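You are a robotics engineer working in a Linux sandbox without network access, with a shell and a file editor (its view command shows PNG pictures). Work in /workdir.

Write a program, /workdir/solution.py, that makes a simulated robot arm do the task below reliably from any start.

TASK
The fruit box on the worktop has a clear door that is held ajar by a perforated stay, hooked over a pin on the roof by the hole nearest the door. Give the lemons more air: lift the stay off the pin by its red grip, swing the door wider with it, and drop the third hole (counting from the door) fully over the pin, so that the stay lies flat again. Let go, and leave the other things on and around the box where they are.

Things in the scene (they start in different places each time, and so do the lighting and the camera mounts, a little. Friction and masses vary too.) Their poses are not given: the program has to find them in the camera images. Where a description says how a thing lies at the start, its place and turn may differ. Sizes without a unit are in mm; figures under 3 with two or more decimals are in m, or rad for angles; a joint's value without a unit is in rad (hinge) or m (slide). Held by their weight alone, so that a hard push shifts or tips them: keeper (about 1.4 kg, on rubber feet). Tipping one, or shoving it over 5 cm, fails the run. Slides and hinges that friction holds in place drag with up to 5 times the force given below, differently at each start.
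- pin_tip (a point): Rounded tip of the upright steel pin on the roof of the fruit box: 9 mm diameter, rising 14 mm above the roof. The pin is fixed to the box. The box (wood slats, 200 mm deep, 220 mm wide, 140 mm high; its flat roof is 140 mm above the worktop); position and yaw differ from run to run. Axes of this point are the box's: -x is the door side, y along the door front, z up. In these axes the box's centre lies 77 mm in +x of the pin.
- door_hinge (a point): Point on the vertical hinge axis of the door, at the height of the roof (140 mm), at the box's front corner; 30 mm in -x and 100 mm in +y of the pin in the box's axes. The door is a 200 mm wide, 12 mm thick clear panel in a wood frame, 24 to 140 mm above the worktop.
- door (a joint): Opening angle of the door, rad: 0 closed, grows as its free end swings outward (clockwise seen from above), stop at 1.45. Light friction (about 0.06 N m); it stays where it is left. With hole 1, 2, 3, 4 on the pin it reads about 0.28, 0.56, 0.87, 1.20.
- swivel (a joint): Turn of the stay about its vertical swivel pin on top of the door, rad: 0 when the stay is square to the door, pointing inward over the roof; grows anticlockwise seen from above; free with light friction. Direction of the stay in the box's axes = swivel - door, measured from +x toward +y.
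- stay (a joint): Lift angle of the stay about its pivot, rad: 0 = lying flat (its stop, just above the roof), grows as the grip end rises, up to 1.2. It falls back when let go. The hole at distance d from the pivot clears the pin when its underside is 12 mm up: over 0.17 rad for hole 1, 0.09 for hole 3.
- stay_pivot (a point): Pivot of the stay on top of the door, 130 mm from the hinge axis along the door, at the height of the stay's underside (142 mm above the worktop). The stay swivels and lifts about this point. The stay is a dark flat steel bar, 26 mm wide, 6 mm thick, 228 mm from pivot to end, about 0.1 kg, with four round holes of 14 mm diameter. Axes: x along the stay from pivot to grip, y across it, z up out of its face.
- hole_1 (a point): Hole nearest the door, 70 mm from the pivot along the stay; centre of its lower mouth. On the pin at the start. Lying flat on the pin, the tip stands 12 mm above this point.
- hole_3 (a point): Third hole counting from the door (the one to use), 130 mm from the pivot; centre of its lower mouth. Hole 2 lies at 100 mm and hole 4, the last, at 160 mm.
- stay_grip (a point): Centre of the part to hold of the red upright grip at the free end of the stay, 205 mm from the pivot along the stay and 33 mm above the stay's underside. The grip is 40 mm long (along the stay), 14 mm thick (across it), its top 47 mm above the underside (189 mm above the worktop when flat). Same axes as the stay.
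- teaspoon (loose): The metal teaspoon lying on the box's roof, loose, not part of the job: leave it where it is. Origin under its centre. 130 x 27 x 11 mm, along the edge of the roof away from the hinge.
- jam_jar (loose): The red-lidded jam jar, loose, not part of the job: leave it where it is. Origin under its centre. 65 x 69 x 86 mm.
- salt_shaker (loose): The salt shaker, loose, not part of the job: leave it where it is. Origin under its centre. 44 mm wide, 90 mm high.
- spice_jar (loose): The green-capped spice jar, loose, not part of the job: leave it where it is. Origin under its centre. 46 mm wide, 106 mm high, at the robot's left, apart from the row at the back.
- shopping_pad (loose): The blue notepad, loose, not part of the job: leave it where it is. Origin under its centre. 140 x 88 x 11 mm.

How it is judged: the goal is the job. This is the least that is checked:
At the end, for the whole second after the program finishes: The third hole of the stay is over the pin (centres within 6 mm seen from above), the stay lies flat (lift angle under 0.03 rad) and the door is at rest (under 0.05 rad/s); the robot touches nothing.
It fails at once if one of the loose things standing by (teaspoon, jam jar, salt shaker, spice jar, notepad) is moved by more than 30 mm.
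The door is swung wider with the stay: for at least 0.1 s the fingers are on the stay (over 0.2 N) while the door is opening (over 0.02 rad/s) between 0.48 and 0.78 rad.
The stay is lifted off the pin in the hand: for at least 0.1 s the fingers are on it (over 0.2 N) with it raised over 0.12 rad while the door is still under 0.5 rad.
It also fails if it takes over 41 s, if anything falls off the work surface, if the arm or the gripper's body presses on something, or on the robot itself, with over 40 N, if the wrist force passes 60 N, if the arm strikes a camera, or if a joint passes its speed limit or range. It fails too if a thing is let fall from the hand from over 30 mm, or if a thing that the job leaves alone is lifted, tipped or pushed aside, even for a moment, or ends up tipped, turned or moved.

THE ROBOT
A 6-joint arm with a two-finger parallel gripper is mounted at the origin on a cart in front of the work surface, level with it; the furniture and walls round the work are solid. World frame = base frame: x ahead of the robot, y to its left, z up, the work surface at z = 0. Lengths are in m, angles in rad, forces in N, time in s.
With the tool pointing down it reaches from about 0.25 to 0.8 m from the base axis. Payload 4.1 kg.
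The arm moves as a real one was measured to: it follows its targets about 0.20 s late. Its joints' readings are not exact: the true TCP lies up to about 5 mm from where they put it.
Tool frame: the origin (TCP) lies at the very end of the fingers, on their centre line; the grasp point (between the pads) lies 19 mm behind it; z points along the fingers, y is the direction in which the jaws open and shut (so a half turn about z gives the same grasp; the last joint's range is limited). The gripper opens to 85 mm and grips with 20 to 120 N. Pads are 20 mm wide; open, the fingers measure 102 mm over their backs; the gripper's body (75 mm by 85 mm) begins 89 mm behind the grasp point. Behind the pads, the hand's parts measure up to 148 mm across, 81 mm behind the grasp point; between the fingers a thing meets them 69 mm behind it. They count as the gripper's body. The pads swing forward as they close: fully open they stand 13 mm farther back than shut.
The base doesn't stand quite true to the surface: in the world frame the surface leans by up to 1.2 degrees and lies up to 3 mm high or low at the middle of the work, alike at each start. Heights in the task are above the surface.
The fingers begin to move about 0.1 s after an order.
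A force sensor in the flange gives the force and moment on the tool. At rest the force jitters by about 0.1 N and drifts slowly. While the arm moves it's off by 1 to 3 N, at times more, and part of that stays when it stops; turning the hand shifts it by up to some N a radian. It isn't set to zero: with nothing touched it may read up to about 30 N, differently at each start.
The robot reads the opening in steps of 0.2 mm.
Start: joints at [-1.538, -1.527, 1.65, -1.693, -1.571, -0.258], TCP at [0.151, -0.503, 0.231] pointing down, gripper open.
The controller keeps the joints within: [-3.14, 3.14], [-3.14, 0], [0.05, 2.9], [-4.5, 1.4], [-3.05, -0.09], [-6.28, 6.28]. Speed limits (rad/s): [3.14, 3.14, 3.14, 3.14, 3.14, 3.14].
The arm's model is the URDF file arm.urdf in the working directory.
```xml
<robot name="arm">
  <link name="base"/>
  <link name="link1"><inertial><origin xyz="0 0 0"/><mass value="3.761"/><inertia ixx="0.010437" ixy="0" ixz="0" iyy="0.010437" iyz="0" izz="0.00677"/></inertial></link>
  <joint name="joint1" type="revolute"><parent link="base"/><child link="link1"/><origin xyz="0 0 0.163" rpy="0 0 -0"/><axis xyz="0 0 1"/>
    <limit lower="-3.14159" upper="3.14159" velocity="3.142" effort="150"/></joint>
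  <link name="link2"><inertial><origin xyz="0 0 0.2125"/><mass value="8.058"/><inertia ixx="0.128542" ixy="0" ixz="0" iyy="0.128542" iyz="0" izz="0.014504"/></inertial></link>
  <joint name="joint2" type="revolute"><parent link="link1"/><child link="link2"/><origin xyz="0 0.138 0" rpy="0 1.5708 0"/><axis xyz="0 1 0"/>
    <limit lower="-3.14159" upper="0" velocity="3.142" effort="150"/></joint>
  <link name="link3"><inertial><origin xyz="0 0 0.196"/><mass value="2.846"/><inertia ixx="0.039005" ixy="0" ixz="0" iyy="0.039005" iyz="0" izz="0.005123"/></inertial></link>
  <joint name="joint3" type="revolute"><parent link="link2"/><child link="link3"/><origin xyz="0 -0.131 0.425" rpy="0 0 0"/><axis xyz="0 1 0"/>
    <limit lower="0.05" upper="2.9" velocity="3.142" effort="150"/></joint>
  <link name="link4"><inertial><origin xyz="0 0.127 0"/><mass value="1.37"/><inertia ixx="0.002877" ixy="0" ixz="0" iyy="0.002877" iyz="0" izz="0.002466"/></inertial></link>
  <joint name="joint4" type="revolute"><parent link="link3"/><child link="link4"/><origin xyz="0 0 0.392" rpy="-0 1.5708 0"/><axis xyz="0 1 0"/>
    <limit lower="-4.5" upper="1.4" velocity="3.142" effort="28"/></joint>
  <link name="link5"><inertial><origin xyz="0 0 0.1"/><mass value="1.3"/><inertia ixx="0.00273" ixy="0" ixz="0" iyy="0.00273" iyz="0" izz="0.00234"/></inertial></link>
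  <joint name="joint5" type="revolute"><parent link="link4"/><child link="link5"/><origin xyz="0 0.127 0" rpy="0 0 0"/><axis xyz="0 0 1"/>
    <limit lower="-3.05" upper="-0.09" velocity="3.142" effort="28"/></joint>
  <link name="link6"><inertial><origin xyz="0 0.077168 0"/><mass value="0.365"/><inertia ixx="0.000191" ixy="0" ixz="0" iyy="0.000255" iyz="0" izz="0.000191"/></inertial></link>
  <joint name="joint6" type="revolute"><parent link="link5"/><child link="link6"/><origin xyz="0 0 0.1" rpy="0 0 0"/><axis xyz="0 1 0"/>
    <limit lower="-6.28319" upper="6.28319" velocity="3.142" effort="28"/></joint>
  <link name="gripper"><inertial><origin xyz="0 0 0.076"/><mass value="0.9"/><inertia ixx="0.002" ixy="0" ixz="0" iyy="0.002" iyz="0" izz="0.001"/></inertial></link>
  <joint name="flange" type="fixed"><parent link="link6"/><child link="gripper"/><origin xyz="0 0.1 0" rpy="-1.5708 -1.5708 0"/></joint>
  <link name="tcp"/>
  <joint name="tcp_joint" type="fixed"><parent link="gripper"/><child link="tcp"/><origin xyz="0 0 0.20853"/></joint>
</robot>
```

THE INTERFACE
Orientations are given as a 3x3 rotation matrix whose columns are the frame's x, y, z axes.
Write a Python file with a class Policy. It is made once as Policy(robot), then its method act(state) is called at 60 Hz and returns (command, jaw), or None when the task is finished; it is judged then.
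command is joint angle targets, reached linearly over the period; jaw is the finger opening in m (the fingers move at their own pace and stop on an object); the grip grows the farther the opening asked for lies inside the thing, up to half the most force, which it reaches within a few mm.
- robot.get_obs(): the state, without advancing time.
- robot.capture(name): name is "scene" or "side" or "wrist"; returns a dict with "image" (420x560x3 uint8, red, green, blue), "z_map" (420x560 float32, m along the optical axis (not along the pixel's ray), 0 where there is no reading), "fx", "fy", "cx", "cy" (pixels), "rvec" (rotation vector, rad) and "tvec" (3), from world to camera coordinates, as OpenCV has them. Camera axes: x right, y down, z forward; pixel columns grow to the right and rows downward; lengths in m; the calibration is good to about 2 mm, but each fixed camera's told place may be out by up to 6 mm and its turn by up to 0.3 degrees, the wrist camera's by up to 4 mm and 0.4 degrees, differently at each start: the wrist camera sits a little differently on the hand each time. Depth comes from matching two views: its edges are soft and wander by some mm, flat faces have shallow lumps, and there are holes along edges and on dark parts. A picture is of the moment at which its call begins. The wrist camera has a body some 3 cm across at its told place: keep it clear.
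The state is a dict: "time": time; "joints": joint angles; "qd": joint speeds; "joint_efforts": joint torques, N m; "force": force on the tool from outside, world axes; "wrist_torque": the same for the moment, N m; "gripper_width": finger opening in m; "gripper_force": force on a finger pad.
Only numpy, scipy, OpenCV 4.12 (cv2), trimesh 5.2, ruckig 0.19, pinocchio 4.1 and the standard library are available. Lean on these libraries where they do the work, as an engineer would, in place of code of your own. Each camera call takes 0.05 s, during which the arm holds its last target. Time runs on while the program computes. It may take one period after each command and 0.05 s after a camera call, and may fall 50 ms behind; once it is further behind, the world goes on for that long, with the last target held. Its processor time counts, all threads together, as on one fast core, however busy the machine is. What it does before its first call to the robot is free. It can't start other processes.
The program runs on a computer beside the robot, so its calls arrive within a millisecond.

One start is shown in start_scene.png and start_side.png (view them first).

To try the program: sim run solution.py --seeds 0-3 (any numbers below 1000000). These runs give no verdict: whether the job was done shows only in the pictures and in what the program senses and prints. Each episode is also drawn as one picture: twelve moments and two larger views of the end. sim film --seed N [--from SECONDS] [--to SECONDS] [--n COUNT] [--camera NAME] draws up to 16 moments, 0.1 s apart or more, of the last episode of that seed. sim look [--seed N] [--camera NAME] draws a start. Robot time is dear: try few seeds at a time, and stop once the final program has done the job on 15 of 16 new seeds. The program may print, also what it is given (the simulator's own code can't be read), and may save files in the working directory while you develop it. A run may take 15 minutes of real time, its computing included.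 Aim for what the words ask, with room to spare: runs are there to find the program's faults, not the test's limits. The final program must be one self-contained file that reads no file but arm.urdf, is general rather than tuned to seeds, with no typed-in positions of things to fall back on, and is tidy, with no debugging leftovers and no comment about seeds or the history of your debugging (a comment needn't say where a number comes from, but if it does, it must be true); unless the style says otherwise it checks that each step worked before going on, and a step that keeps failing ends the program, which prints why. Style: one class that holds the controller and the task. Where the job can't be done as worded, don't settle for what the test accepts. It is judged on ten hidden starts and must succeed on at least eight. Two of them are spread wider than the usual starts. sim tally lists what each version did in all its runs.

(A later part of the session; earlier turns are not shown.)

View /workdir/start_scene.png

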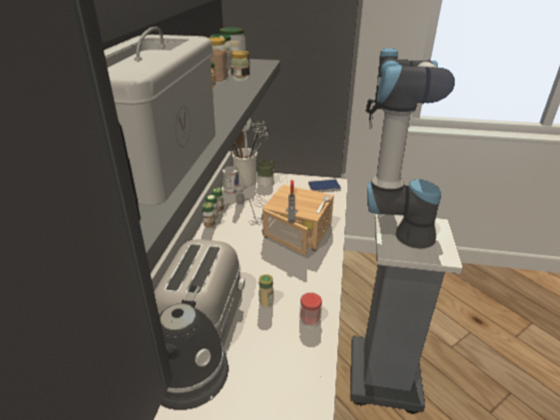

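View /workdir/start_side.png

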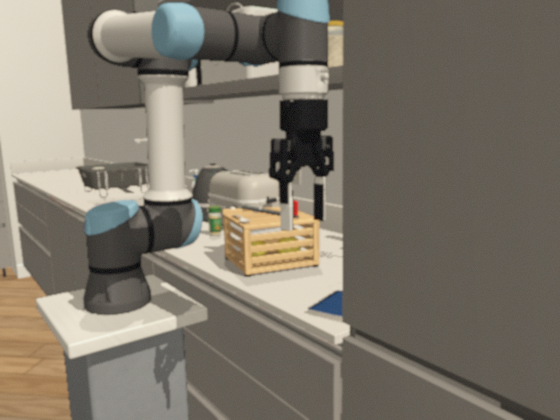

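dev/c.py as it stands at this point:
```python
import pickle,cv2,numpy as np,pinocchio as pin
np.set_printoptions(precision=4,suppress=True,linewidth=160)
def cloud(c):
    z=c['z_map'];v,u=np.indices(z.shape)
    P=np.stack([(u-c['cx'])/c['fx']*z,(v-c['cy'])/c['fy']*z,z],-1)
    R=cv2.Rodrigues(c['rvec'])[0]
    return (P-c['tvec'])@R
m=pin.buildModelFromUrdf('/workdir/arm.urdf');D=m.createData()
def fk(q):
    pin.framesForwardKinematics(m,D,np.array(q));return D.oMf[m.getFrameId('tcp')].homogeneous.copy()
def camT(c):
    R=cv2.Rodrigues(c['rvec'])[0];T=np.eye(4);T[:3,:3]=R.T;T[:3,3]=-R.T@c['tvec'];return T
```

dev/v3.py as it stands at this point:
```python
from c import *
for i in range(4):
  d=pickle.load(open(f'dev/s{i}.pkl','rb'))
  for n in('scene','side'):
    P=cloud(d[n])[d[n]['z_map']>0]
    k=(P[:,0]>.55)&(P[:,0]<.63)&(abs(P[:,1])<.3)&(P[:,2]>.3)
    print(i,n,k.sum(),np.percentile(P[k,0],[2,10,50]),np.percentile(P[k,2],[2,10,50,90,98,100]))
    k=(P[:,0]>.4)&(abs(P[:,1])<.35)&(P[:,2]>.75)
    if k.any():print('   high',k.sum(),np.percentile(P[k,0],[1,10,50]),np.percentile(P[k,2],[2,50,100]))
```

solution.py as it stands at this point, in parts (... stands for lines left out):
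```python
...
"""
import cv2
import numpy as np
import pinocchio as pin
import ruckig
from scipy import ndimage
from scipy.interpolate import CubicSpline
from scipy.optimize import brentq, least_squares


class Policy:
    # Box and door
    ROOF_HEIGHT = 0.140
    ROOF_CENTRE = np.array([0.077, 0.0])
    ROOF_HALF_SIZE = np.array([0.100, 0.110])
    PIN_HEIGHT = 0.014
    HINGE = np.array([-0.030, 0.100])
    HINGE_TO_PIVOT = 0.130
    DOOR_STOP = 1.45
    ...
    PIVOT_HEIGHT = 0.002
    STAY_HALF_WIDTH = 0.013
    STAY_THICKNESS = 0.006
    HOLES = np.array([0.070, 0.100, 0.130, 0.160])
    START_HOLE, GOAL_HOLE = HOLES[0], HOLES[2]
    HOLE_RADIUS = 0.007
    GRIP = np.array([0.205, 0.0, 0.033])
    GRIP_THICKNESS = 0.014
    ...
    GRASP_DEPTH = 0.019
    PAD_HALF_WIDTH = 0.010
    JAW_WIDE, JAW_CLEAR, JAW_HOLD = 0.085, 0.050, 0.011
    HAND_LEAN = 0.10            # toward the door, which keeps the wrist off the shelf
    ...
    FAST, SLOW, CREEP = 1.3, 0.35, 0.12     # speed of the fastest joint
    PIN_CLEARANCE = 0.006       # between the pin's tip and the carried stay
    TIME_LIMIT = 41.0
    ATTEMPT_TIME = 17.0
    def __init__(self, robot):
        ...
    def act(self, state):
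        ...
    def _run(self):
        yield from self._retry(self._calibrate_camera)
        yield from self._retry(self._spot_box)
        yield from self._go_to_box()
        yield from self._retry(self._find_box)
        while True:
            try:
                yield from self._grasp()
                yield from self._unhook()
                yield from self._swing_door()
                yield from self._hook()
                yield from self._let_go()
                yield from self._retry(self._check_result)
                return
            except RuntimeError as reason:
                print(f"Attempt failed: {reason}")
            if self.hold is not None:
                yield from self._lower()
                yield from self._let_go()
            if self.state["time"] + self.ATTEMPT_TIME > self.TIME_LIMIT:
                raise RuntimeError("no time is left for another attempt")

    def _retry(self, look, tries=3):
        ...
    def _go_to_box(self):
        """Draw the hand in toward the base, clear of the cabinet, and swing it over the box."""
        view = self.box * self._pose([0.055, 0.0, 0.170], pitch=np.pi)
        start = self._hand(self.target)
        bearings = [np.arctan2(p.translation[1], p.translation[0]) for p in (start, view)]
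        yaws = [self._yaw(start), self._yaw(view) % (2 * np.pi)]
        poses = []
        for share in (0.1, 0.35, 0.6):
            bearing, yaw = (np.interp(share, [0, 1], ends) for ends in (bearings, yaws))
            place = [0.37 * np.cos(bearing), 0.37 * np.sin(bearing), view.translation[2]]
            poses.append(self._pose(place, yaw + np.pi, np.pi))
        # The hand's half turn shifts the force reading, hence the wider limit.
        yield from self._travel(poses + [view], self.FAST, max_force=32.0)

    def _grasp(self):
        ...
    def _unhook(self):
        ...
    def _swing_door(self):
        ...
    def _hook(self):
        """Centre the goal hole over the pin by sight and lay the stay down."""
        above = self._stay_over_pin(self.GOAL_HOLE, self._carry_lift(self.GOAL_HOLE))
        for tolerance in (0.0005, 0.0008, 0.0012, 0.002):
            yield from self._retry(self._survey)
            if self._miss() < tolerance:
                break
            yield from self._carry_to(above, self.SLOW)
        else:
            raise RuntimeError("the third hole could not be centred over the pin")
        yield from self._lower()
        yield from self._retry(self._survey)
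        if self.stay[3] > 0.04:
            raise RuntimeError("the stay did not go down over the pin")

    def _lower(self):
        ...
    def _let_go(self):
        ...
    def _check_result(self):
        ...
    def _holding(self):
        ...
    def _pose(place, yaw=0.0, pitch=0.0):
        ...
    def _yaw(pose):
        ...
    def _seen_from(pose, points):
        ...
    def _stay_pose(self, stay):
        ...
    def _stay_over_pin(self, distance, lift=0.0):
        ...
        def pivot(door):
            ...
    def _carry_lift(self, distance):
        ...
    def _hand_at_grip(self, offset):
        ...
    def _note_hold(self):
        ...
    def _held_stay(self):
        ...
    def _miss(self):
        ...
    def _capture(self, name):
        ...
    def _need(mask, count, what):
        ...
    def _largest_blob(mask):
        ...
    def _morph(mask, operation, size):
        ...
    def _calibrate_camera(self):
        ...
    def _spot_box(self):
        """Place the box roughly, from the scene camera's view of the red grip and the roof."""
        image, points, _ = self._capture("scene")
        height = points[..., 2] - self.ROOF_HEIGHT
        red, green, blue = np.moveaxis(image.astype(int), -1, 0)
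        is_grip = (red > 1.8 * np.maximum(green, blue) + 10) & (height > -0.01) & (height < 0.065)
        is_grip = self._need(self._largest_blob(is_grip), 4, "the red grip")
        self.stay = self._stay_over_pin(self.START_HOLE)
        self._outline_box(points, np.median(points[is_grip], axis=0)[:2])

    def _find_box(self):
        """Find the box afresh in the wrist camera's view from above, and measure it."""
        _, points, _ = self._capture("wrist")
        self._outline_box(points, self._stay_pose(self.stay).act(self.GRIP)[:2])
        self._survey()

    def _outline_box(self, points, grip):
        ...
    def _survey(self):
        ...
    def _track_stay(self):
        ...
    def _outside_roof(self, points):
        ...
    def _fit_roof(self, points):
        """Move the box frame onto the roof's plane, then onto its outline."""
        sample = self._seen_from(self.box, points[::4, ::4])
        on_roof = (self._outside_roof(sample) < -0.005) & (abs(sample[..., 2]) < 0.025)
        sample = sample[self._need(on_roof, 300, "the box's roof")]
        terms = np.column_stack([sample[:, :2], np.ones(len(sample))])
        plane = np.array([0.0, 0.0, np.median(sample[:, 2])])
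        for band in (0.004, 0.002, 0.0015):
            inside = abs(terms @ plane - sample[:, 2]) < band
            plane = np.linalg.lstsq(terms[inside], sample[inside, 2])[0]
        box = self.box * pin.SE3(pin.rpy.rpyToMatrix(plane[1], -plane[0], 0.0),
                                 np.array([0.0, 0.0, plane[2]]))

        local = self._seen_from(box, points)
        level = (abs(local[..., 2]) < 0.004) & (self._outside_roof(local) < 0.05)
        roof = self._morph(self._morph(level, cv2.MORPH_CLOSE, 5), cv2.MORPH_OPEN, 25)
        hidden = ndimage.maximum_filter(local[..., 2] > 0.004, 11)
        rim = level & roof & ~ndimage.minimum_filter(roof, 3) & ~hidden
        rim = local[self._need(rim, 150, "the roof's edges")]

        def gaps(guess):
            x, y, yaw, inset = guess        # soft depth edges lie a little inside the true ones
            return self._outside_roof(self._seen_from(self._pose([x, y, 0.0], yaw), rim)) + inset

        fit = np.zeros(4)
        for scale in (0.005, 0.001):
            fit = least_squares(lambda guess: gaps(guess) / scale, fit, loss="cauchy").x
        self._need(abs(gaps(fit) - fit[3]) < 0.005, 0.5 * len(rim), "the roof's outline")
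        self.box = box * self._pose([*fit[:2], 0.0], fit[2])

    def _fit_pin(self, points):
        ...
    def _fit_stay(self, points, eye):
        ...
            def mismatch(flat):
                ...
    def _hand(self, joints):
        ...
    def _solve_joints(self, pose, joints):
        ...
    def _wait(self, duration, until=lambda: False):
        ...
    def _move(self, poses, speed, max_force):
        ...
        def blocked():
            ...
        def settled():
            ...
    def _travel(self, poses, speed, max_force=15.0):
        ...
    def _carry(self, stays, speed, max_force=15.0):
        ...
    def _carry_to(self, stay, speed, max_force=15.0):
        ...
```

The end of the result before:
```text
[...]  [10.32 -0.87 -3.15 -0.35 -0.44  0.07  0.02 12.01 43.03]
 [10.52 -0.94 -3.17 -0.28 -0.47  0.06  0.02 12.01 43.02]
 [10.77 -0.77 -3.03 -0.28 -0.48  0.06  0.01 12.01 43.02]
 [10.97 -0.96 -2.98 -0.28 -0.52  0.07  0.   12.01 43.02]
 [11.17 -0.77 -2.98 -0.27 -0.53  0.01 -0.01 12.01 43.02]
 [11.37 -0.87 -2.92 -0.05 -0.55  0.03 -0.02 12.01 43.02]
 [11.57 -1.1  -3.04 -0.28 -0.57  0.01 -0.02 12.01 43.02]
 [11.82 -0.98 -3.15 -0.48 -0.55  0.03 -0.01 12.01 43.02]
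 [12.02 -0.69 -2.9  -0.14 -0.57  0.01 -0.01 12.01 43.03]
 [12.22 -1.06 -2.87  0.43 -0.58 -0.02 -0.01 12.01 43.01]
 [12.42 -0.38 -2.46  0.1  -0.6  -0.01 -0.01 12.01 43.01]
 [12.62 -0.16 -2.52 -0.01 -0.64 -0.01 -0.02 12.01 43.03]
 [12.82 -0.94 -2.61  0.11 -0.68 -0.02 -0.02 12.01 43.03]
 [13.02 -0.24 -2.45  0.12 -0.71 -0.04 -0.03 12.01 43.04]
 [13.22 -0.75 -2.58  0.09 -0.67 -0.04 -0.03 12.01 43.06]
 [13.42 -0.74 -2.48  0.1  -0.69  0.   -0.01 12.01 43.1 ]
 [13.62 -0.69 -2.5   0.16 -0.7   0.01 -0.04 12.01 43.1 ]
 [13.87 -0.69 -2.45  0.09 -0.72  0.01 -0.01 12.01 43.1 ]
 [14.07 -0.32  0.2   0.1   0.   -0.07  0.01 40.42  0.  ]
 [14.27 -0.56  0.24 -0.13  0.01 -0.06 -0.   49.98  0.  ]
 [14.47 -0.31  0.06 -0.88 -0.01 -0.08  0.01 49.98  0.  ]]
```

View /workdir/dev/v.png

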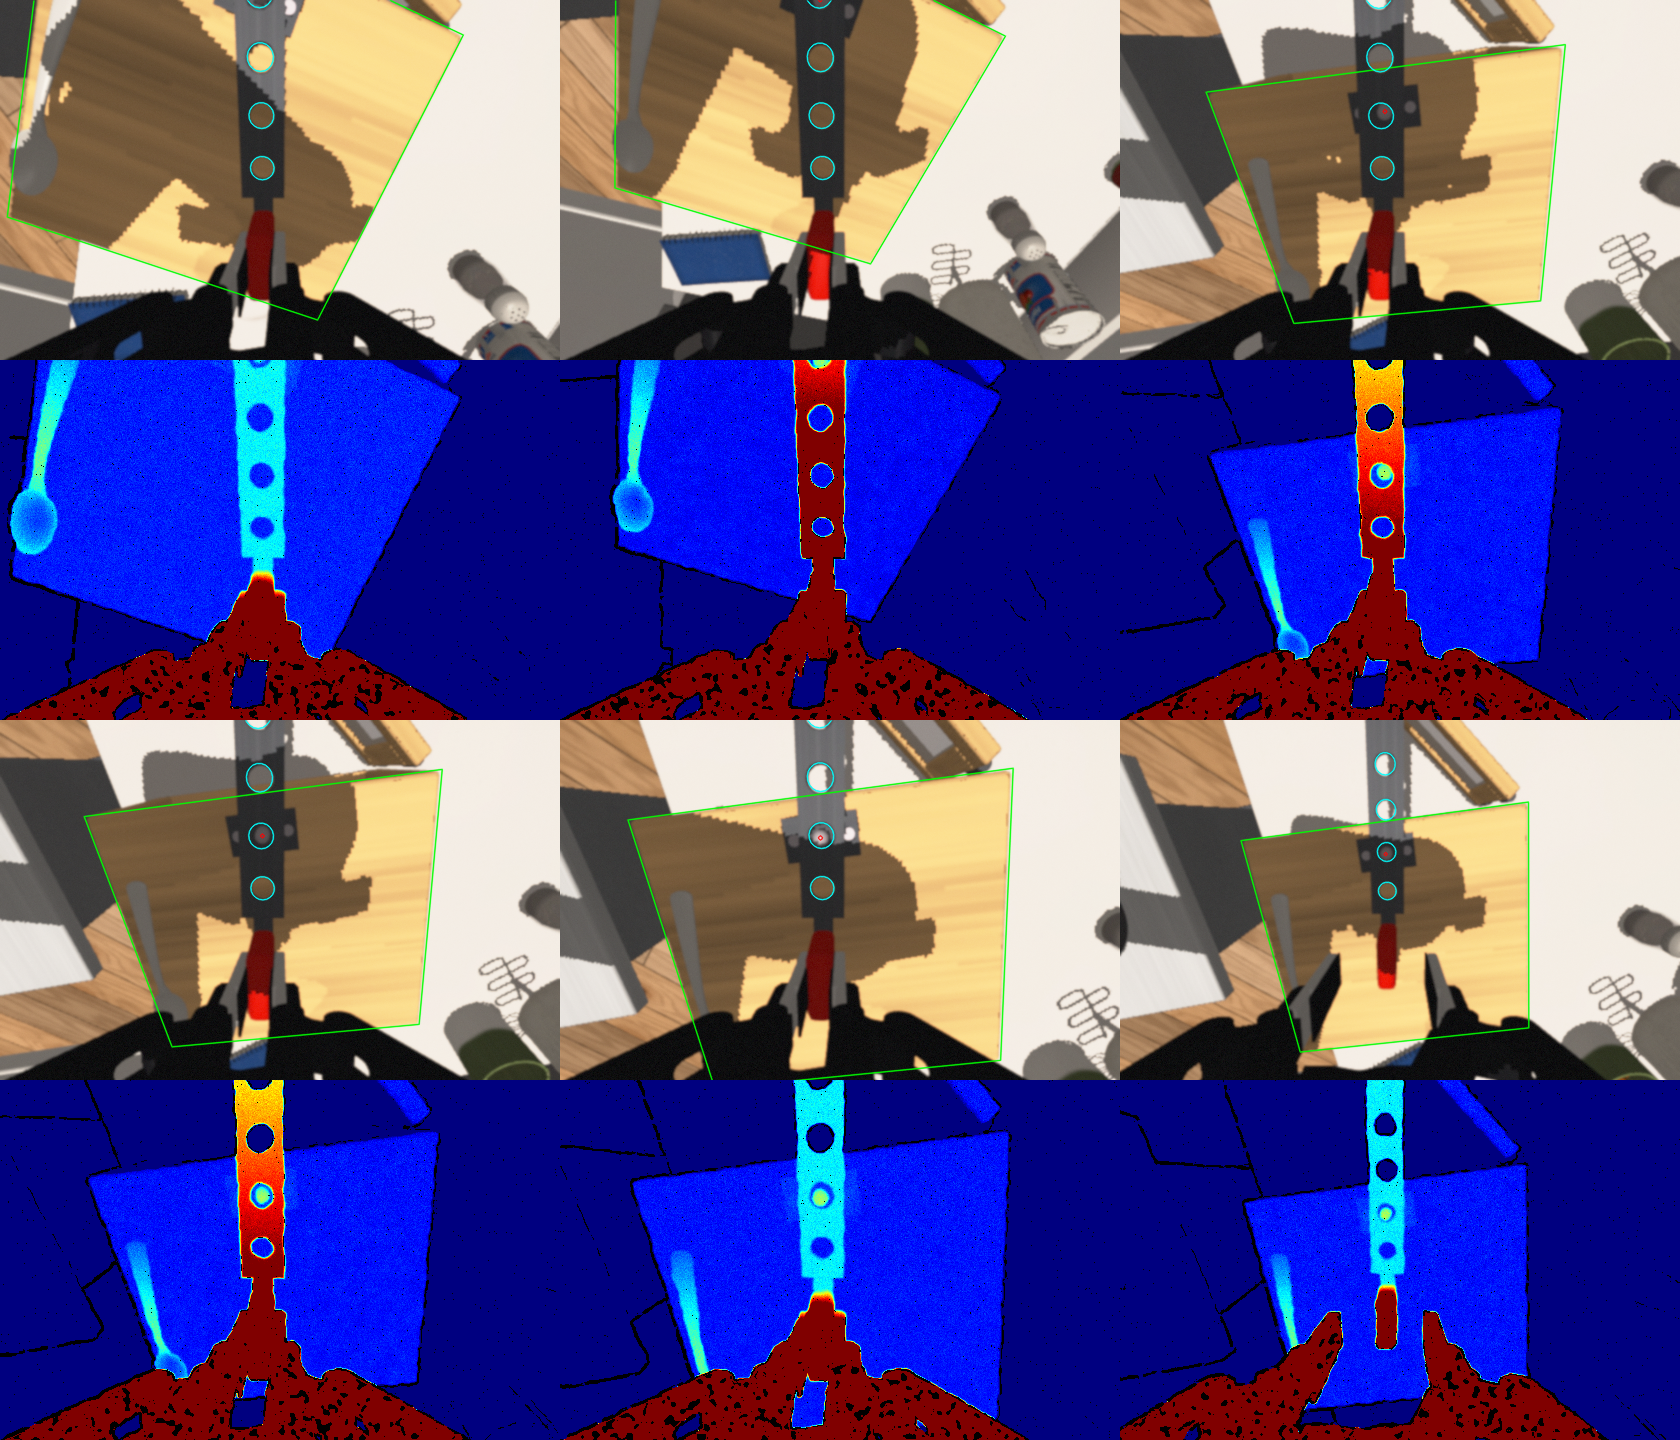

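```bash
cd /workdir; cat > dev/ed2.py <<'E'
s=open('solution.py').read()
def rep(a,b):
    global s
    assert s.count(a)==1,(a,s.count(a));s=s.replace(a,b)
i=s.index('        is_grip = (red > 1.8');j=s.index('    def _find_box')
s=s[:i]+'''        is_red = (red > 1.8 * np.maximum(green, blue) + 10) & (height > -0.01) & (height < 0.065)
        spots = points[self._need(is_red, 4, "the red grip")][:, :2]
        roof_level = KDTree(points[abs(height) < 0.015][:, :2])
        support = roof_level.query_ball_point(spots, 0.12, return_length=True)
        grip = np.median(spots[support >= 0.6 * support.max()], axis=0)
        self.stay = self._stay_over_pin(self.START_HOLE)
        self._outline_box(points, grip)
        # From so far off the roof's outline is ragged: the grip gives the better position.
        shift = grip - self._stay_pose(self.stay).act(self.GRIP)[:2]
        self.box = self._pose([*shift, 0.0]) * self.box

'''+s[j:]
rep('least_squares\n\n','least_squares\nfrom scipy.spatial import KDTree\n\n')
rep('[0.055, 0.0, 0.170]','[0.085, 0.0, 0.170]')
open('solution.py','w').write(s)
E
python3 dev/ed2.py
cat > dev/off.py <<'E'
from c import *
import sys,glob
sys.path.insert(0,'.')
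from solution import Policy
class R:
    def get_obs(s): return dict(joints=np.zeros(6))
    def capture(s,n): return s.c
r=R();p=Policy(r)
cs=[pickle.load(open(f'dev/s{i}.pkl','rb'))['scene'] for i in range(4)]+[pickle.load(open(f,'rb'))[0][1] for f in glob.glob('dev/log*')]
for c in cs:
    o=[]
    for g in(1,.5,1.6):
        r.c=dict(c,image=np.clip(c['image']*float(g),0,255).astype('u1'));p._spot_box();o+=[*p.box.translation[:2],p._yaw(p.box)]
    print(np.array(o))
E
python3 dev/off.py
cat solution.py dev/wrap.py > dev_fault.py; cat >> dev_fault.py <<'E'
    def _lower(s):
        if not hasattr(s,'once'):
            s.once=1;print('INJECTED MISS');yield from s._carry_to(s._stay_over_pin(.119,.14),s.SLOW)
        yield from super()._lower()
E
sim run dev_fault.py --seeds 4
```

```text
[ 0.4595  0.0312 -1.4978  0.4618  0.0336 -1.5196  0.4595  0.0312 -1.4978]
[ 0.4707  0.0624 -1.6926  0.4661  0.0621 -1.6615  0.4707  0.0624 -1.6926]
[ 0.4051  0.0053 -1.4711  0.4177  0.01   -1.5708  0.4177  0.0116 -1.5708]
[ 0.4518  0.0945 -1.3734  0.4519  0.0972 -1.3772  0.4523  0.0947 -1.3776]
[ 0.4682  0.0638 -1.6768  0.462   0.0627 -1.6332  0.4675  0.0641 -1.6705]
[ 0.4519  0.0953 -1.3734  0.4571  0.0999 -1.4198  0.4577  0.0987 -1.4237]
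[ 0.4638  0.0346 -1.5316  0.4625  0.0355 -1.5331  0.4642  0.0343 -1.5331]
[ 0.4195  0.0148 -1.5708  0.4195  0.0148 -1.5708  0.4193  0.0151 -1.5708]
seed 4: ran (27.72 s, 0.33 s of it while the program computed)
  peaks (forces smoothed over 0.04 s; joint_speed as a share of its limit): {'wrist_N': 15.48, 'joint_speed': 0.41}
  printed:
    spot [498.36 -33.33 146.05] -1.864 cam [1.13 0.53 0.  ]
          move 0.0-2.7 True peak 6.2 end [4.   1.27 0.18] w 85.0 gf 0
          pin [ 1.51 -0.11]
    t2.7 box [495.87 -40.04 136.  ] -1.855 stay [-66.66 -23.54 351.92  -1.96] rad 128.9 miss 59.3 cpu 0.02
          move 2.7-4.3 True peak 2.9 end [0.06 1.04 0.07] w 50.0 gf 0
          pin [0.74 0.61]
    t4.3 box [496.69 -40.09 136.27] -1.861 stay [-65.67 -25.48 363.51  -2.43] rad 130.5 miss 59.6 cpu 0.04
          move 4.3-5.5 True peak 2.5 end [0.1  0.44 0.2 ] w 50.0 gf 0
    t6.2 box [496.69 -40.09 136.27] -1.861 stay [-65.37 -25.19 363.48  -0.47] rad 130.1 miss 59.9 cpu 0.06
          move 6.1-7.7 True peak 4.3 end [ 0.21 -2.64 -1.9 ] w 12.0 gf 46
    t7.7 box [496.69 -40.09 136.27] -1.861 stay [-64.83 -25.25 365.65 245.8 ] rad 130.0 miss 60.4 cpu 0.05
          move 7.7-10.3 True peak 3.5 end [-1.67 -2.45  0.85] w 12.0 gf 46
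          pin [ 0.87 -0.13]
    t10.3 box [496.4  -39.59 135.9 ] -1.861 stay [-128.29   16.34 -124.65  139.99] rad 129.1 miss 0.7 cpu 0.04
          move 10.3-11.2 True peak 0.9 end [ 0.71 -0.07 -0.42] w 12.0 gf 46
          pin [0.7  0.15]
    t11.3 box [496.77 -39.17 135.97] -1.862 stay [-128.25   16.3  -125.25  135.83] rad 129.1 miss 0.7 cpu 0.05
    INJECTED MISS
          move 11.2-12.7 True peak 5.7 end [ 3.32  3.81 -0.63] w 12.0 gf 47
          move 12.7-13.8 False peak 15.9 end [-0.77  1.41  4.46] w 12.0 gf 47
          pin [-0.  0.]
    t13.9 box [496.37 -39.51 135.96] -1.863 stay [-119.85    7.78  -51.15   94.24] rad 128.8 miss 10.0 cpu 0.05
    Attempt failed: the stay did not go down over the pin
          move 13.8-14.7 False peak 14.5 end [-0.84  1.48  2.65] w 12.0 gf 47
          move 15.1-16.4 True peak 1.4 end [-0.58 -0.16 -0.77] w 50.0 gf 0
          move 16.4-17.2 True peak 1.5 end [-0.12  0.12  1.15] w 50.0 gf 0
          pin [-0.  0.]
    t17.2 box [496.78 -38.8  135.87] -1.862 stay [-119.28    6.51  -41.61   97.47] rad 129.3 miss 10.7 cpu 0.04
          move 17.2-18.4 True peak 2.3 end [ 0.43  0.46 -0.15] w 50.0 gf 0
    t19.1 box [496.78 -38.8  135.87] -1.862 stay [-118.89    7.4   -45.12   98.46] rad 128.4 miss 11.1 cpu 0.04
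          move 19.0-20.0 True peak 2.8 end [-0.72 -0.94 -2.08] w 12.0 gf 47
    t20.0 box [496.78 -38.8  135.87] -1.862 stay [-118.75    7.57  -46.31  149.07] rad 128.1 miss 11.2 cpu 0.04
          move 20.0-21.4 True peak 3.7 end [-1.49 -2.84  0.38] w 12.0 gf 47
          pin [0.53 0.55]
    t21.4 box [497.39 -38.19 136.08] -1.864 stay [-127.54   14.64 -118.08  132.19] rad 129.6 miss 1.7 cpu 0.04
          move 21.4-22.4 True peak 0.9 end [ 0.54  0.22 -0.19] w 12.0 gf 47
          pin [0.86 0.53]
    t22.4 box [497.52 -38.18 136.09] -1.863 stay [-128.87   16.17 -124.66  136.43] rad 129.6 miss 0.1 cpu 0.04
          move 22.4-24.5 True peak 1.2 end [-0.25 -0.09  0.65] w 12.0 gf 47
          pin [0.82 0.4 ]
    t24.6 box [497.39 -38.48 136.28] -1.863 stay [-129.22   16.8  -127.99    0.59] rad 129.5 miss 0.3 cpu 0.05
          move 25.0-26.3 True peak 2.2 end [ 0.34  0.17 -0.83] w 50.0 gf 0
          pin [1.03 0.35]
    t26.3 box [496.73 -40.37 135.95] -1.863 stay [-129.72   16.71 -131.01   -3.19] rad 129.9 miss 0.9 cpu 0.05
    Done: hole 3 is 0.9 mm off the pin, lift -0.003 rad
    log 99749 {'the finger pads': 4.6, 'the red grip': 3.75, 'the box': 5.96, "the box's roof": 3.2, "the roof's edges": 3.27, "the roof's outline": 1.75, 'the stay': 6.35, "the stay's outline": 1.12}
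seed 4 drawn, picture: /workdir/pics/film_15_4.png
1 run
```

```bash
cd /workdir; python3 - <<'E'
s=open('solution.py').read()
a='''        if self.stay[3] > 0.04:
'''
assert s.count(a)==1
open('solution.py','w').write(s.replace(a,a+'            yield from self._let_go()\n'))
E
sim run solution.py --seeds 100-107; sed -n 50,190p solution.py
```

```text
seed 100: stopped at 3.83 s: the arm or the gripper's body pressed on something with over 40 N (arm wrist2 on open_shelves_c2) (3.83 s)
  peaks (forces smoothed over 0.04 s; joint_speed as a share of its limit): {'wrist_N': 2.03, 'joint_speed': 0.42}
seed 101: ran (16.9 s)
  peaks (forces smoothed over 0.04 s; joint_speed as a share of its limit): {'wrist_N': 2.27, 'joint_speed': 0.41}
  printed:
    Done: hole 3 is 1.0 mm off the pin, lift -0.003 rad
seed 102: ran (15.1 s, 0.07 s of it while the program computed)
  peaks (forces smoothed over 0.04 s; joint_speed as a share of its limit): {'wrist_N': 1.9, 'joint_speed': 0.41}
  printed:
    Done: hole 3 is 0.8 mm off the pin, lift -0.003 rad
seed 103: ran (16.4 s)
  peaks (forces smoothed over 0.04 s; joint_speed as a share of its limit): {'wrist_N': 2.09, 'joint_speed': 0.42}
  printed:
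    Done: hole 3 is 0.8 mm off the pin, lift -0.002 rad
seed 104: ran (17.59 s, 0.16 s of it while the program computed)
  peaks (forces smoothed over 0.04 s; joint_speed as a share of its limit): {'wrist_N': 2.47, 'joint_speed': 0.43}
  printed:
    Done: hole 3 is 1.0 mm off the pin, lift -0.002 rad
seed 105: ran (16.58 s)
  peaks (forces smoothed over 0.04 s; joint_speed as a share of its limit): {'wrist_N': 2.44, 'joint_speed': 0.43}
  printed:
    Done: hole 3 is 1.0 mm off the pin, lift -0.003 rad
seed 106: ran (16.1 s, 0.05 s of it while the program computed)
  peaks (forces smoothed over 0.04 s; joint_speed as a share of its limit): {'wrist_N': 2.68, 'joint_speed': 0.41}
  printed:
    Done: hole 3 is 1.6 mm off the pin, lift -0.003 rad
seed 107: ran (15.68 s, 0.05 s of it while the program computed)
  peaks (forces smoothed over 0.04 s; joint_speed as a share of its limit): {'wrist_N': 1.8, 'joint_speed': 0.42}
  printed:
    Done: hole 3 is 0.7 mm off the pin, lift -0.002 rad
seed 100 drawn, picture: /workdir/pics/film_23_100.png
seed 101 drawn, picture: /workdir/pics/film_23_101.png
seed 102 drawn, picture: /workdir/pics/film_23_102.png
seed 103 drawn, picture: /workdir/pics/film_23_103.png
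seed 104 drawn, picture: /workdir/pics/film_23_104.png
seed 105 drawn, picture: /workdir/pics/film_23_105.png
seed 106 drawn, picture: /workdir/pics/film_23_106.png
seed 107 drawn, picture: /workdir/pics/film_23_107.png
8 run
    ATTEMPT_TIME = 17.0

    def __init__(self, robot):
        self.robot = robot
        self.model = pin.buildModelFromUrdf("arm.urdf")
        self.data = self.model.createData()
        self.tcp = self.model.getFrameId("tcp")
        self.state = robot.get_obs()
        self.target = np.array(self.state["joints"])
        self.jaw = self.JAW_WIDE
        self.camera_error = np.zeros(3)     # of the wrist camera's told place, tool axes
        self.box = None                     # pose of the box frame
        self.stay = None
        self.hold = None                    # pose of the hand on the stay while it is held
        self.task = self._run()

    def act(self, state):
        self.state = state
        try:
            next(self.task)
        except StopIteration:
            return None
        except RuntimeError as reason:
            print(f"Giving up: {reason}")
            return None
        return self.target, self.jaw

    # ---- Task: each step is a generator that yields once per control period ----

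    def _run(self):
        yield from self._retry(self._calibrate_camera)
        yield from self._retry(self._spot_box)
        yield from self._go_to_box()
        yield from self._retry(self._find_box)
        while True:
            try:
                yield from self._grasp()
                yield from self._unhook()
                yield from self._swing_door()
                yield from self._hook()
                yield from self._let_go()
                yield from self._retry(self._check_result)
                return
            except RuntimeError as reason:
                print(f"Attempt failed: {reason}")
            if self.hold is not None:
                yield from self._lower()
                yield from self._let_go()
            if self.state["time"] + self.ATTEMPT_TIME > self.TIME_LIMIT:
                raise RuntimeError("no time is left for another attempt")

    def _retry(self, look, tries=3):
        """Run a camera step, with new pictures if it fails."""
        for _ in range(tries - 1):
            try:
                return look()
            except RuntimeError:
                yield from self._wait(0.1)
        return look()

    def _go_to_box(self):
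        """Draw the hand in toward the base, clear of the cabinet, and swing it over the box."""
        view = self.box * self._pose([0.085, 0.0, 0.170], pitch=np.pi)
        start = self._hand(self.target)
        bearings = [np.arctan2(p.translation[1], p.translation[0]) for p in (start, view)]
        yaws = [self._yaw(start), self._yaw(view) % (2 * np.pi)]
        poses = []
        for share in (0.1, 0.35, 0.6):
            bearing, yaw = (np.interp(share, [0, 1], ends) for ends in (bearings, yaws))
            place = [0.37 * np.cos(bearing), 0.37 * np.sin(bearing), view.translation[2]]
            poses.append(self._pose(place, yaw + np.pi, np.pi))
        # The hand's half turn shifts the force reading, hence the wider limit.
        yield from self._travel(poses + [view], self.FAST, max_force=32.0)

    def _grasp(self):
        """Take a close look from in front of the grip, then close the fingers on it."""
        self.jaw = self.JAW_CLEAR
        yield from self._travel([self._hand_at_grip([-0.030, 0.0, 0.050])], self.FAST)
        yield from self._retry(self._survey)
        yield from self._travel([self._hand_at_grip([-0.012, 0.0, 0.012]),
                                 self._hand_at_grip([0.0, 0.0, 0.0])], self.SLOW)
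        self.jaw = self.JAW_HOLD
        gripped = yield from self._wait(1.5, until=self._holding)
        if not gripped:
            self.jaw = self.JAW_CLEAR
            yield from self._wait(0.6)
            raise RuntimeError("the fingers did not close on the grip")
        yield from self._wait(0.2)
        self._note_hold()
        yield from self._retry(self._track_stay)

    def _unhook(self):
        lift = self._carry_lift(np.hypot(*self.stay[:2]))
        if not (yield from self._carry_to([*self.stay[:3], lift], self.SLOW)):
            raise RuntimeError("the stay jammed while being lifted")
        yield from self._retry(self._track_stay)
        if self.stay[3] < 0.8 * lift:
            raise RuntimeError("the stay did not rise clear of the pin")

    def _swing_door(self):
        """Push the door open with the stay, whose centre line keeps above the pin."""
        distances = np.linspace(np.hypot(*self.stay[:2]), self.GOAL_HOLE, 9)[1:]
        stays = [self._stay_over_pin(d, self._carry_lift(d)) for d in distances]
        if not (yield from self._carry(stays, self.SLOW)):
            raise RuntimeError("the door would not swing")

    def _hook(self):
        """Centre the goal hole over the pin by sight and lay the stay down."""
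        above = self._stay_over_pin(self.GOAL_HOLE, self._carry_lift(self.GOAL_HOLE))
        for tolerance in (0.0005, 0.0008, 0.0012, 0.002):
            yield from self._retry(self._survey)
            if self._miss() < tolerance:
                break
            yield from self._carry_to(above, self.SLOW)
        else:
            raise RuntimeError("the third hole could not be centred over the pin")
        yield from self._lower()
        yield from self._retry(self._survey)
        if self.stay[3] > 0.04:
            yield from self._let_go()
            raise RuntimeError("the stay did not go down over the pin")

    def _lower(self):
        """Lower the stay until it is flat or meets something."""
        yield from self._carry_to([*self._held_stay()[:3], 0.0], self.CREEP, max_force=8.0)

    def _let_go(self):
        self.stay, self.hold = self._held_stay(), None
        self.jaw = self.JAW_CLEAR
        opened = yield from self._wait(
            1.5, until=lambda: self.state["gripper_width"] > self.JAW_CLEAR - 0.005)
        if not opened:
            raise RuntimeError("the fingers did not open")
        yield from self._travel([self._hand_at_grip([-0.015, 0.0, 0.060])], self.SLOW)

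    def _check_result(self):
        self._survey()
        found = f"hole 3 is {self._miss() * 1000:.1f} mm off the pin, lift {self.stay[3]:.3f} rad"
        if self._miss() > 0.004 or self.stay[3] > 0.02:
            raise RuntimeError(found)
        print(f"Done: {found}")
```

```bash
cd /workdir; cat solution.py dev/wrap.py > dev_run.py; cat >> dev_run.py <<'E'
    def _grasp(s):
        q0=s.target;q1=s._solve_joints(s._hand_at_grip([-0.030, 0.0, 0.050]),q0);q2=s._solve_joints(s._hand_at_grip([0,0,0]),q1)
        for q in(q0,q0+.75*(q1-q0),q1,q2):
            T=s._hand(q);print(T.translation*1e3,[s.data.oMi[i].translation*1e3 for i in(4,5,6)])
        for n in('scene','side'):s.robot.capture(n)
        s.TIME_LIMIT=0
        raise RuntimeError('probe')
        yield
E
cp pics/film_23_100.png dev/crash.png; sim run dev_run.py --seeds 100
```

View /workdir/dev/crash.png

```text
seed 100: ran (4.15 s)
  peaks (forces smoothed over 0.04 s; joint_speed as a share of its limit): {'wrist_N': 2.03, 'joint_speed': 0.42}
  printed:
    spot [575.79 -59.73 148.06] -2.016 cam [-1.83  0.2   0.  ]
          move 0.0-2.6 True peak 5.0 end [-0.45  3.31  0.3 ] w 85.0 gf 0
          pin [0.72 0.2 ]
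    t2.6 box [589.06 -65.07 140.09] -2.075 stay [-66.79 -25.29 362.97  -2.31] rad 130.6 miss 58.6 cpu 0.02
    [ 539.18 -136.44  318.06] [array([ 391.1 , -201.26,  626.59]), array([451.  , -89.28, 626.59]), array([ 539.18, -136.44,  626.59])]
    [ 567.62 -163.03  233.48] [array([ 422.08, -208.69,  538.42]), array([480.06, -95.7 , 538.42]), array([ 569.  , -141.33,  541.24])]
    [ 573.72 -169.84  205.35] [array([ 428.9 , -209.13,  508.76]), array([486.23, -95.8 , 508.76]), array([ 575.4 , -140.91,  512.52])]
    [ 569.92 -199.29  155.17] [array([ 422.02, -231.49,  458.17]), array([ 484.71, -121.04,  458.17]), array([ 571.61, -170.36,  462.33])]
    Attempt failed: probe
    Giving up: no time is left for another attempt
    log 38254 {'the finger pads': 5.0, 'the red grip': 8.5, 'the box': 8.75, "the box's roof": 3.08, "the roof's edges": 3.53, "the roof's outline": 1.79, 'the stay': 6.45, "the stay's outline": 1.13}
seed 100 drawn, picture: /workdir/pics/film_24_100.png
1 run
```

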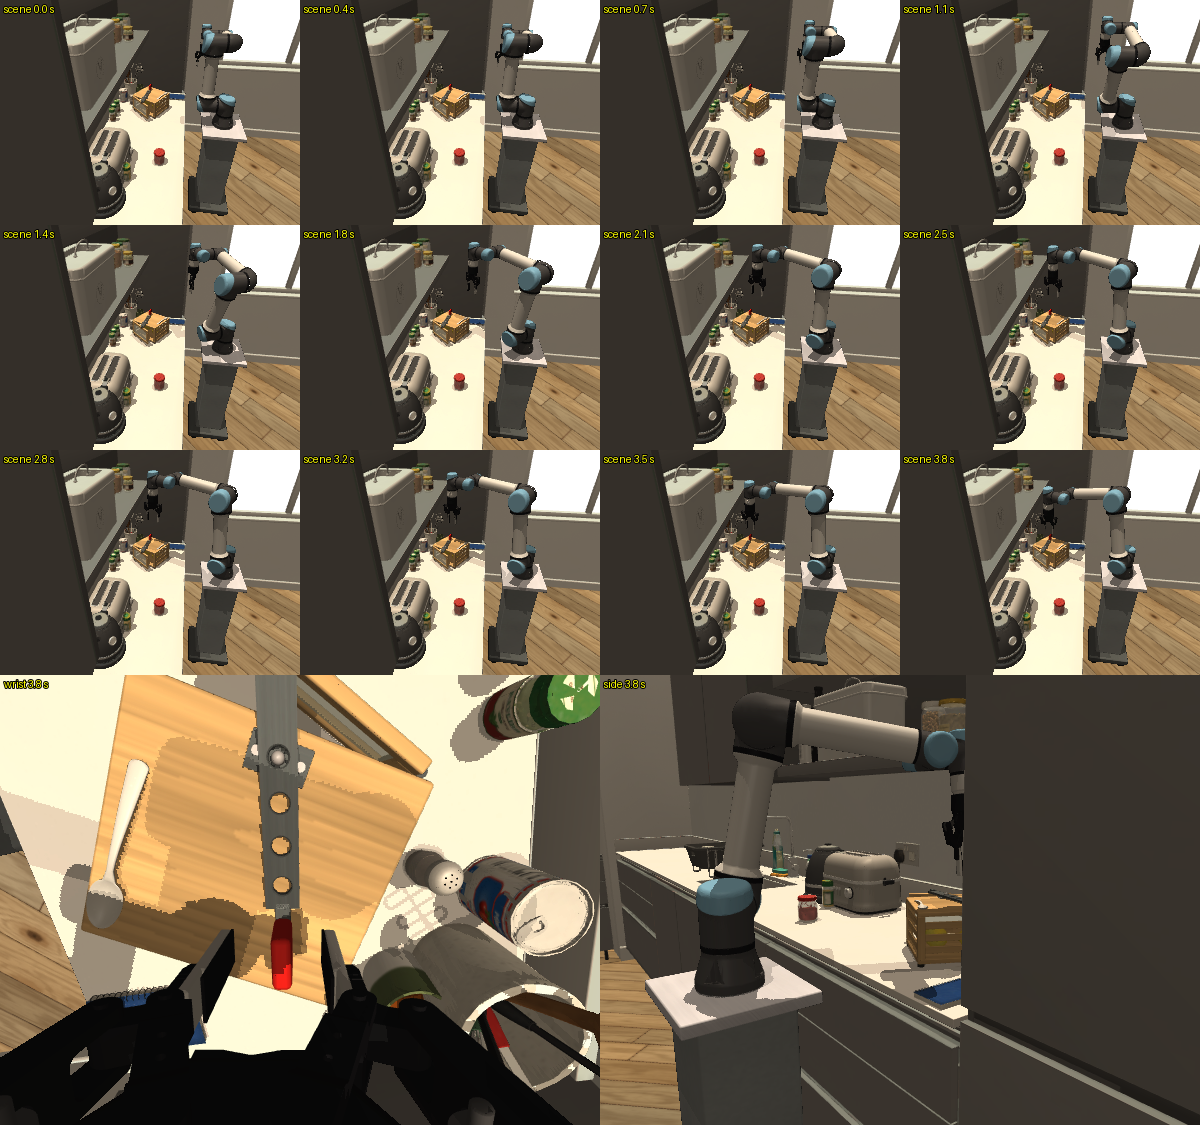

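```bash
cd /workdir; cat > dev/v9.py <<'E'
from c import *
import glob
cs=[pickle.load(open(f'dev/s{i}.pkl','rb'))['scene'] for i in range(4)]+[pickle.load(open(f'dev/log_{f}.pkl','rb'))[0][1] for f in (99749,38254)]+[pickle.load(open(f'dev/s{i}.pkl','rb'))['side'] for i in range(2)]
ims=[]
for c in cs:
    P=cloud(c)[c['z_map']>0];P=P[(abs(P[:,1])<.3)&(P[:,0]>.4)&(P[:,2]>.38)&(P[:,2]<.7)]
    e=np.percentile(P[:,0],2);k=abs(P[:,0]-e)<.015
    print(len(P),e,np.percentile(P[k,2],[2,5,10,20,50,95]))
    im=np.zeros((400,400,3),'u1');Q=P[(P[:,0]>.55)&(P[:,0]<.75)&(P[:,2]>.42)&(P[:,2]<.62)]
    for z in(.5,.55):im[int((.62-z)*2000),:,2]=200
    im[:,100,2]=200
    im[((.62-Q[:,2])*2000).astype(int),((Q[:,0]-.55)*2000).astype(int)]=255;ims.append(cv2.dilate(im,np.ones((2,2))))
cv2.imwrite('dev/v.png',np.vstack([np.hstack(ims[:4]),np.hstack(ims[4:])]))
E
python3 dev/v9.py
```

View /workdir/dev/v.png

```text
3867 0.6094779553748992 [0.4991 0.5052 0.5117 0.5203 0.5379 0.5471]
3491 0.6149630194625554 [0.4964 0.5066 0.5124 0.5208 0.5376 0.5481]
3476 0.6120258759600243 [0.5089 0.5154 0.5236 0.532  0.5505 0.5616]
3732 0.6023971542269696 [0.5059 0.5113 0.5173 0.5265 0.5433 0.5545]
3272 0.6133287456472033 [0.5105 0.5169 0.5243 0.5332 0.5502 0.5602]
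3450 0.6079577798055998 [0.5138 0.5205 0.5274 0.5359 0.553  0.5634]
1247 0.46705273027895805 [0.4141 0.4147 0.4167 0.4278 0.513  0.6167]
1265 0.46956064699127187 [0.3995 0.4011 0.4132 0.4197 0.4299 0.6969]
```

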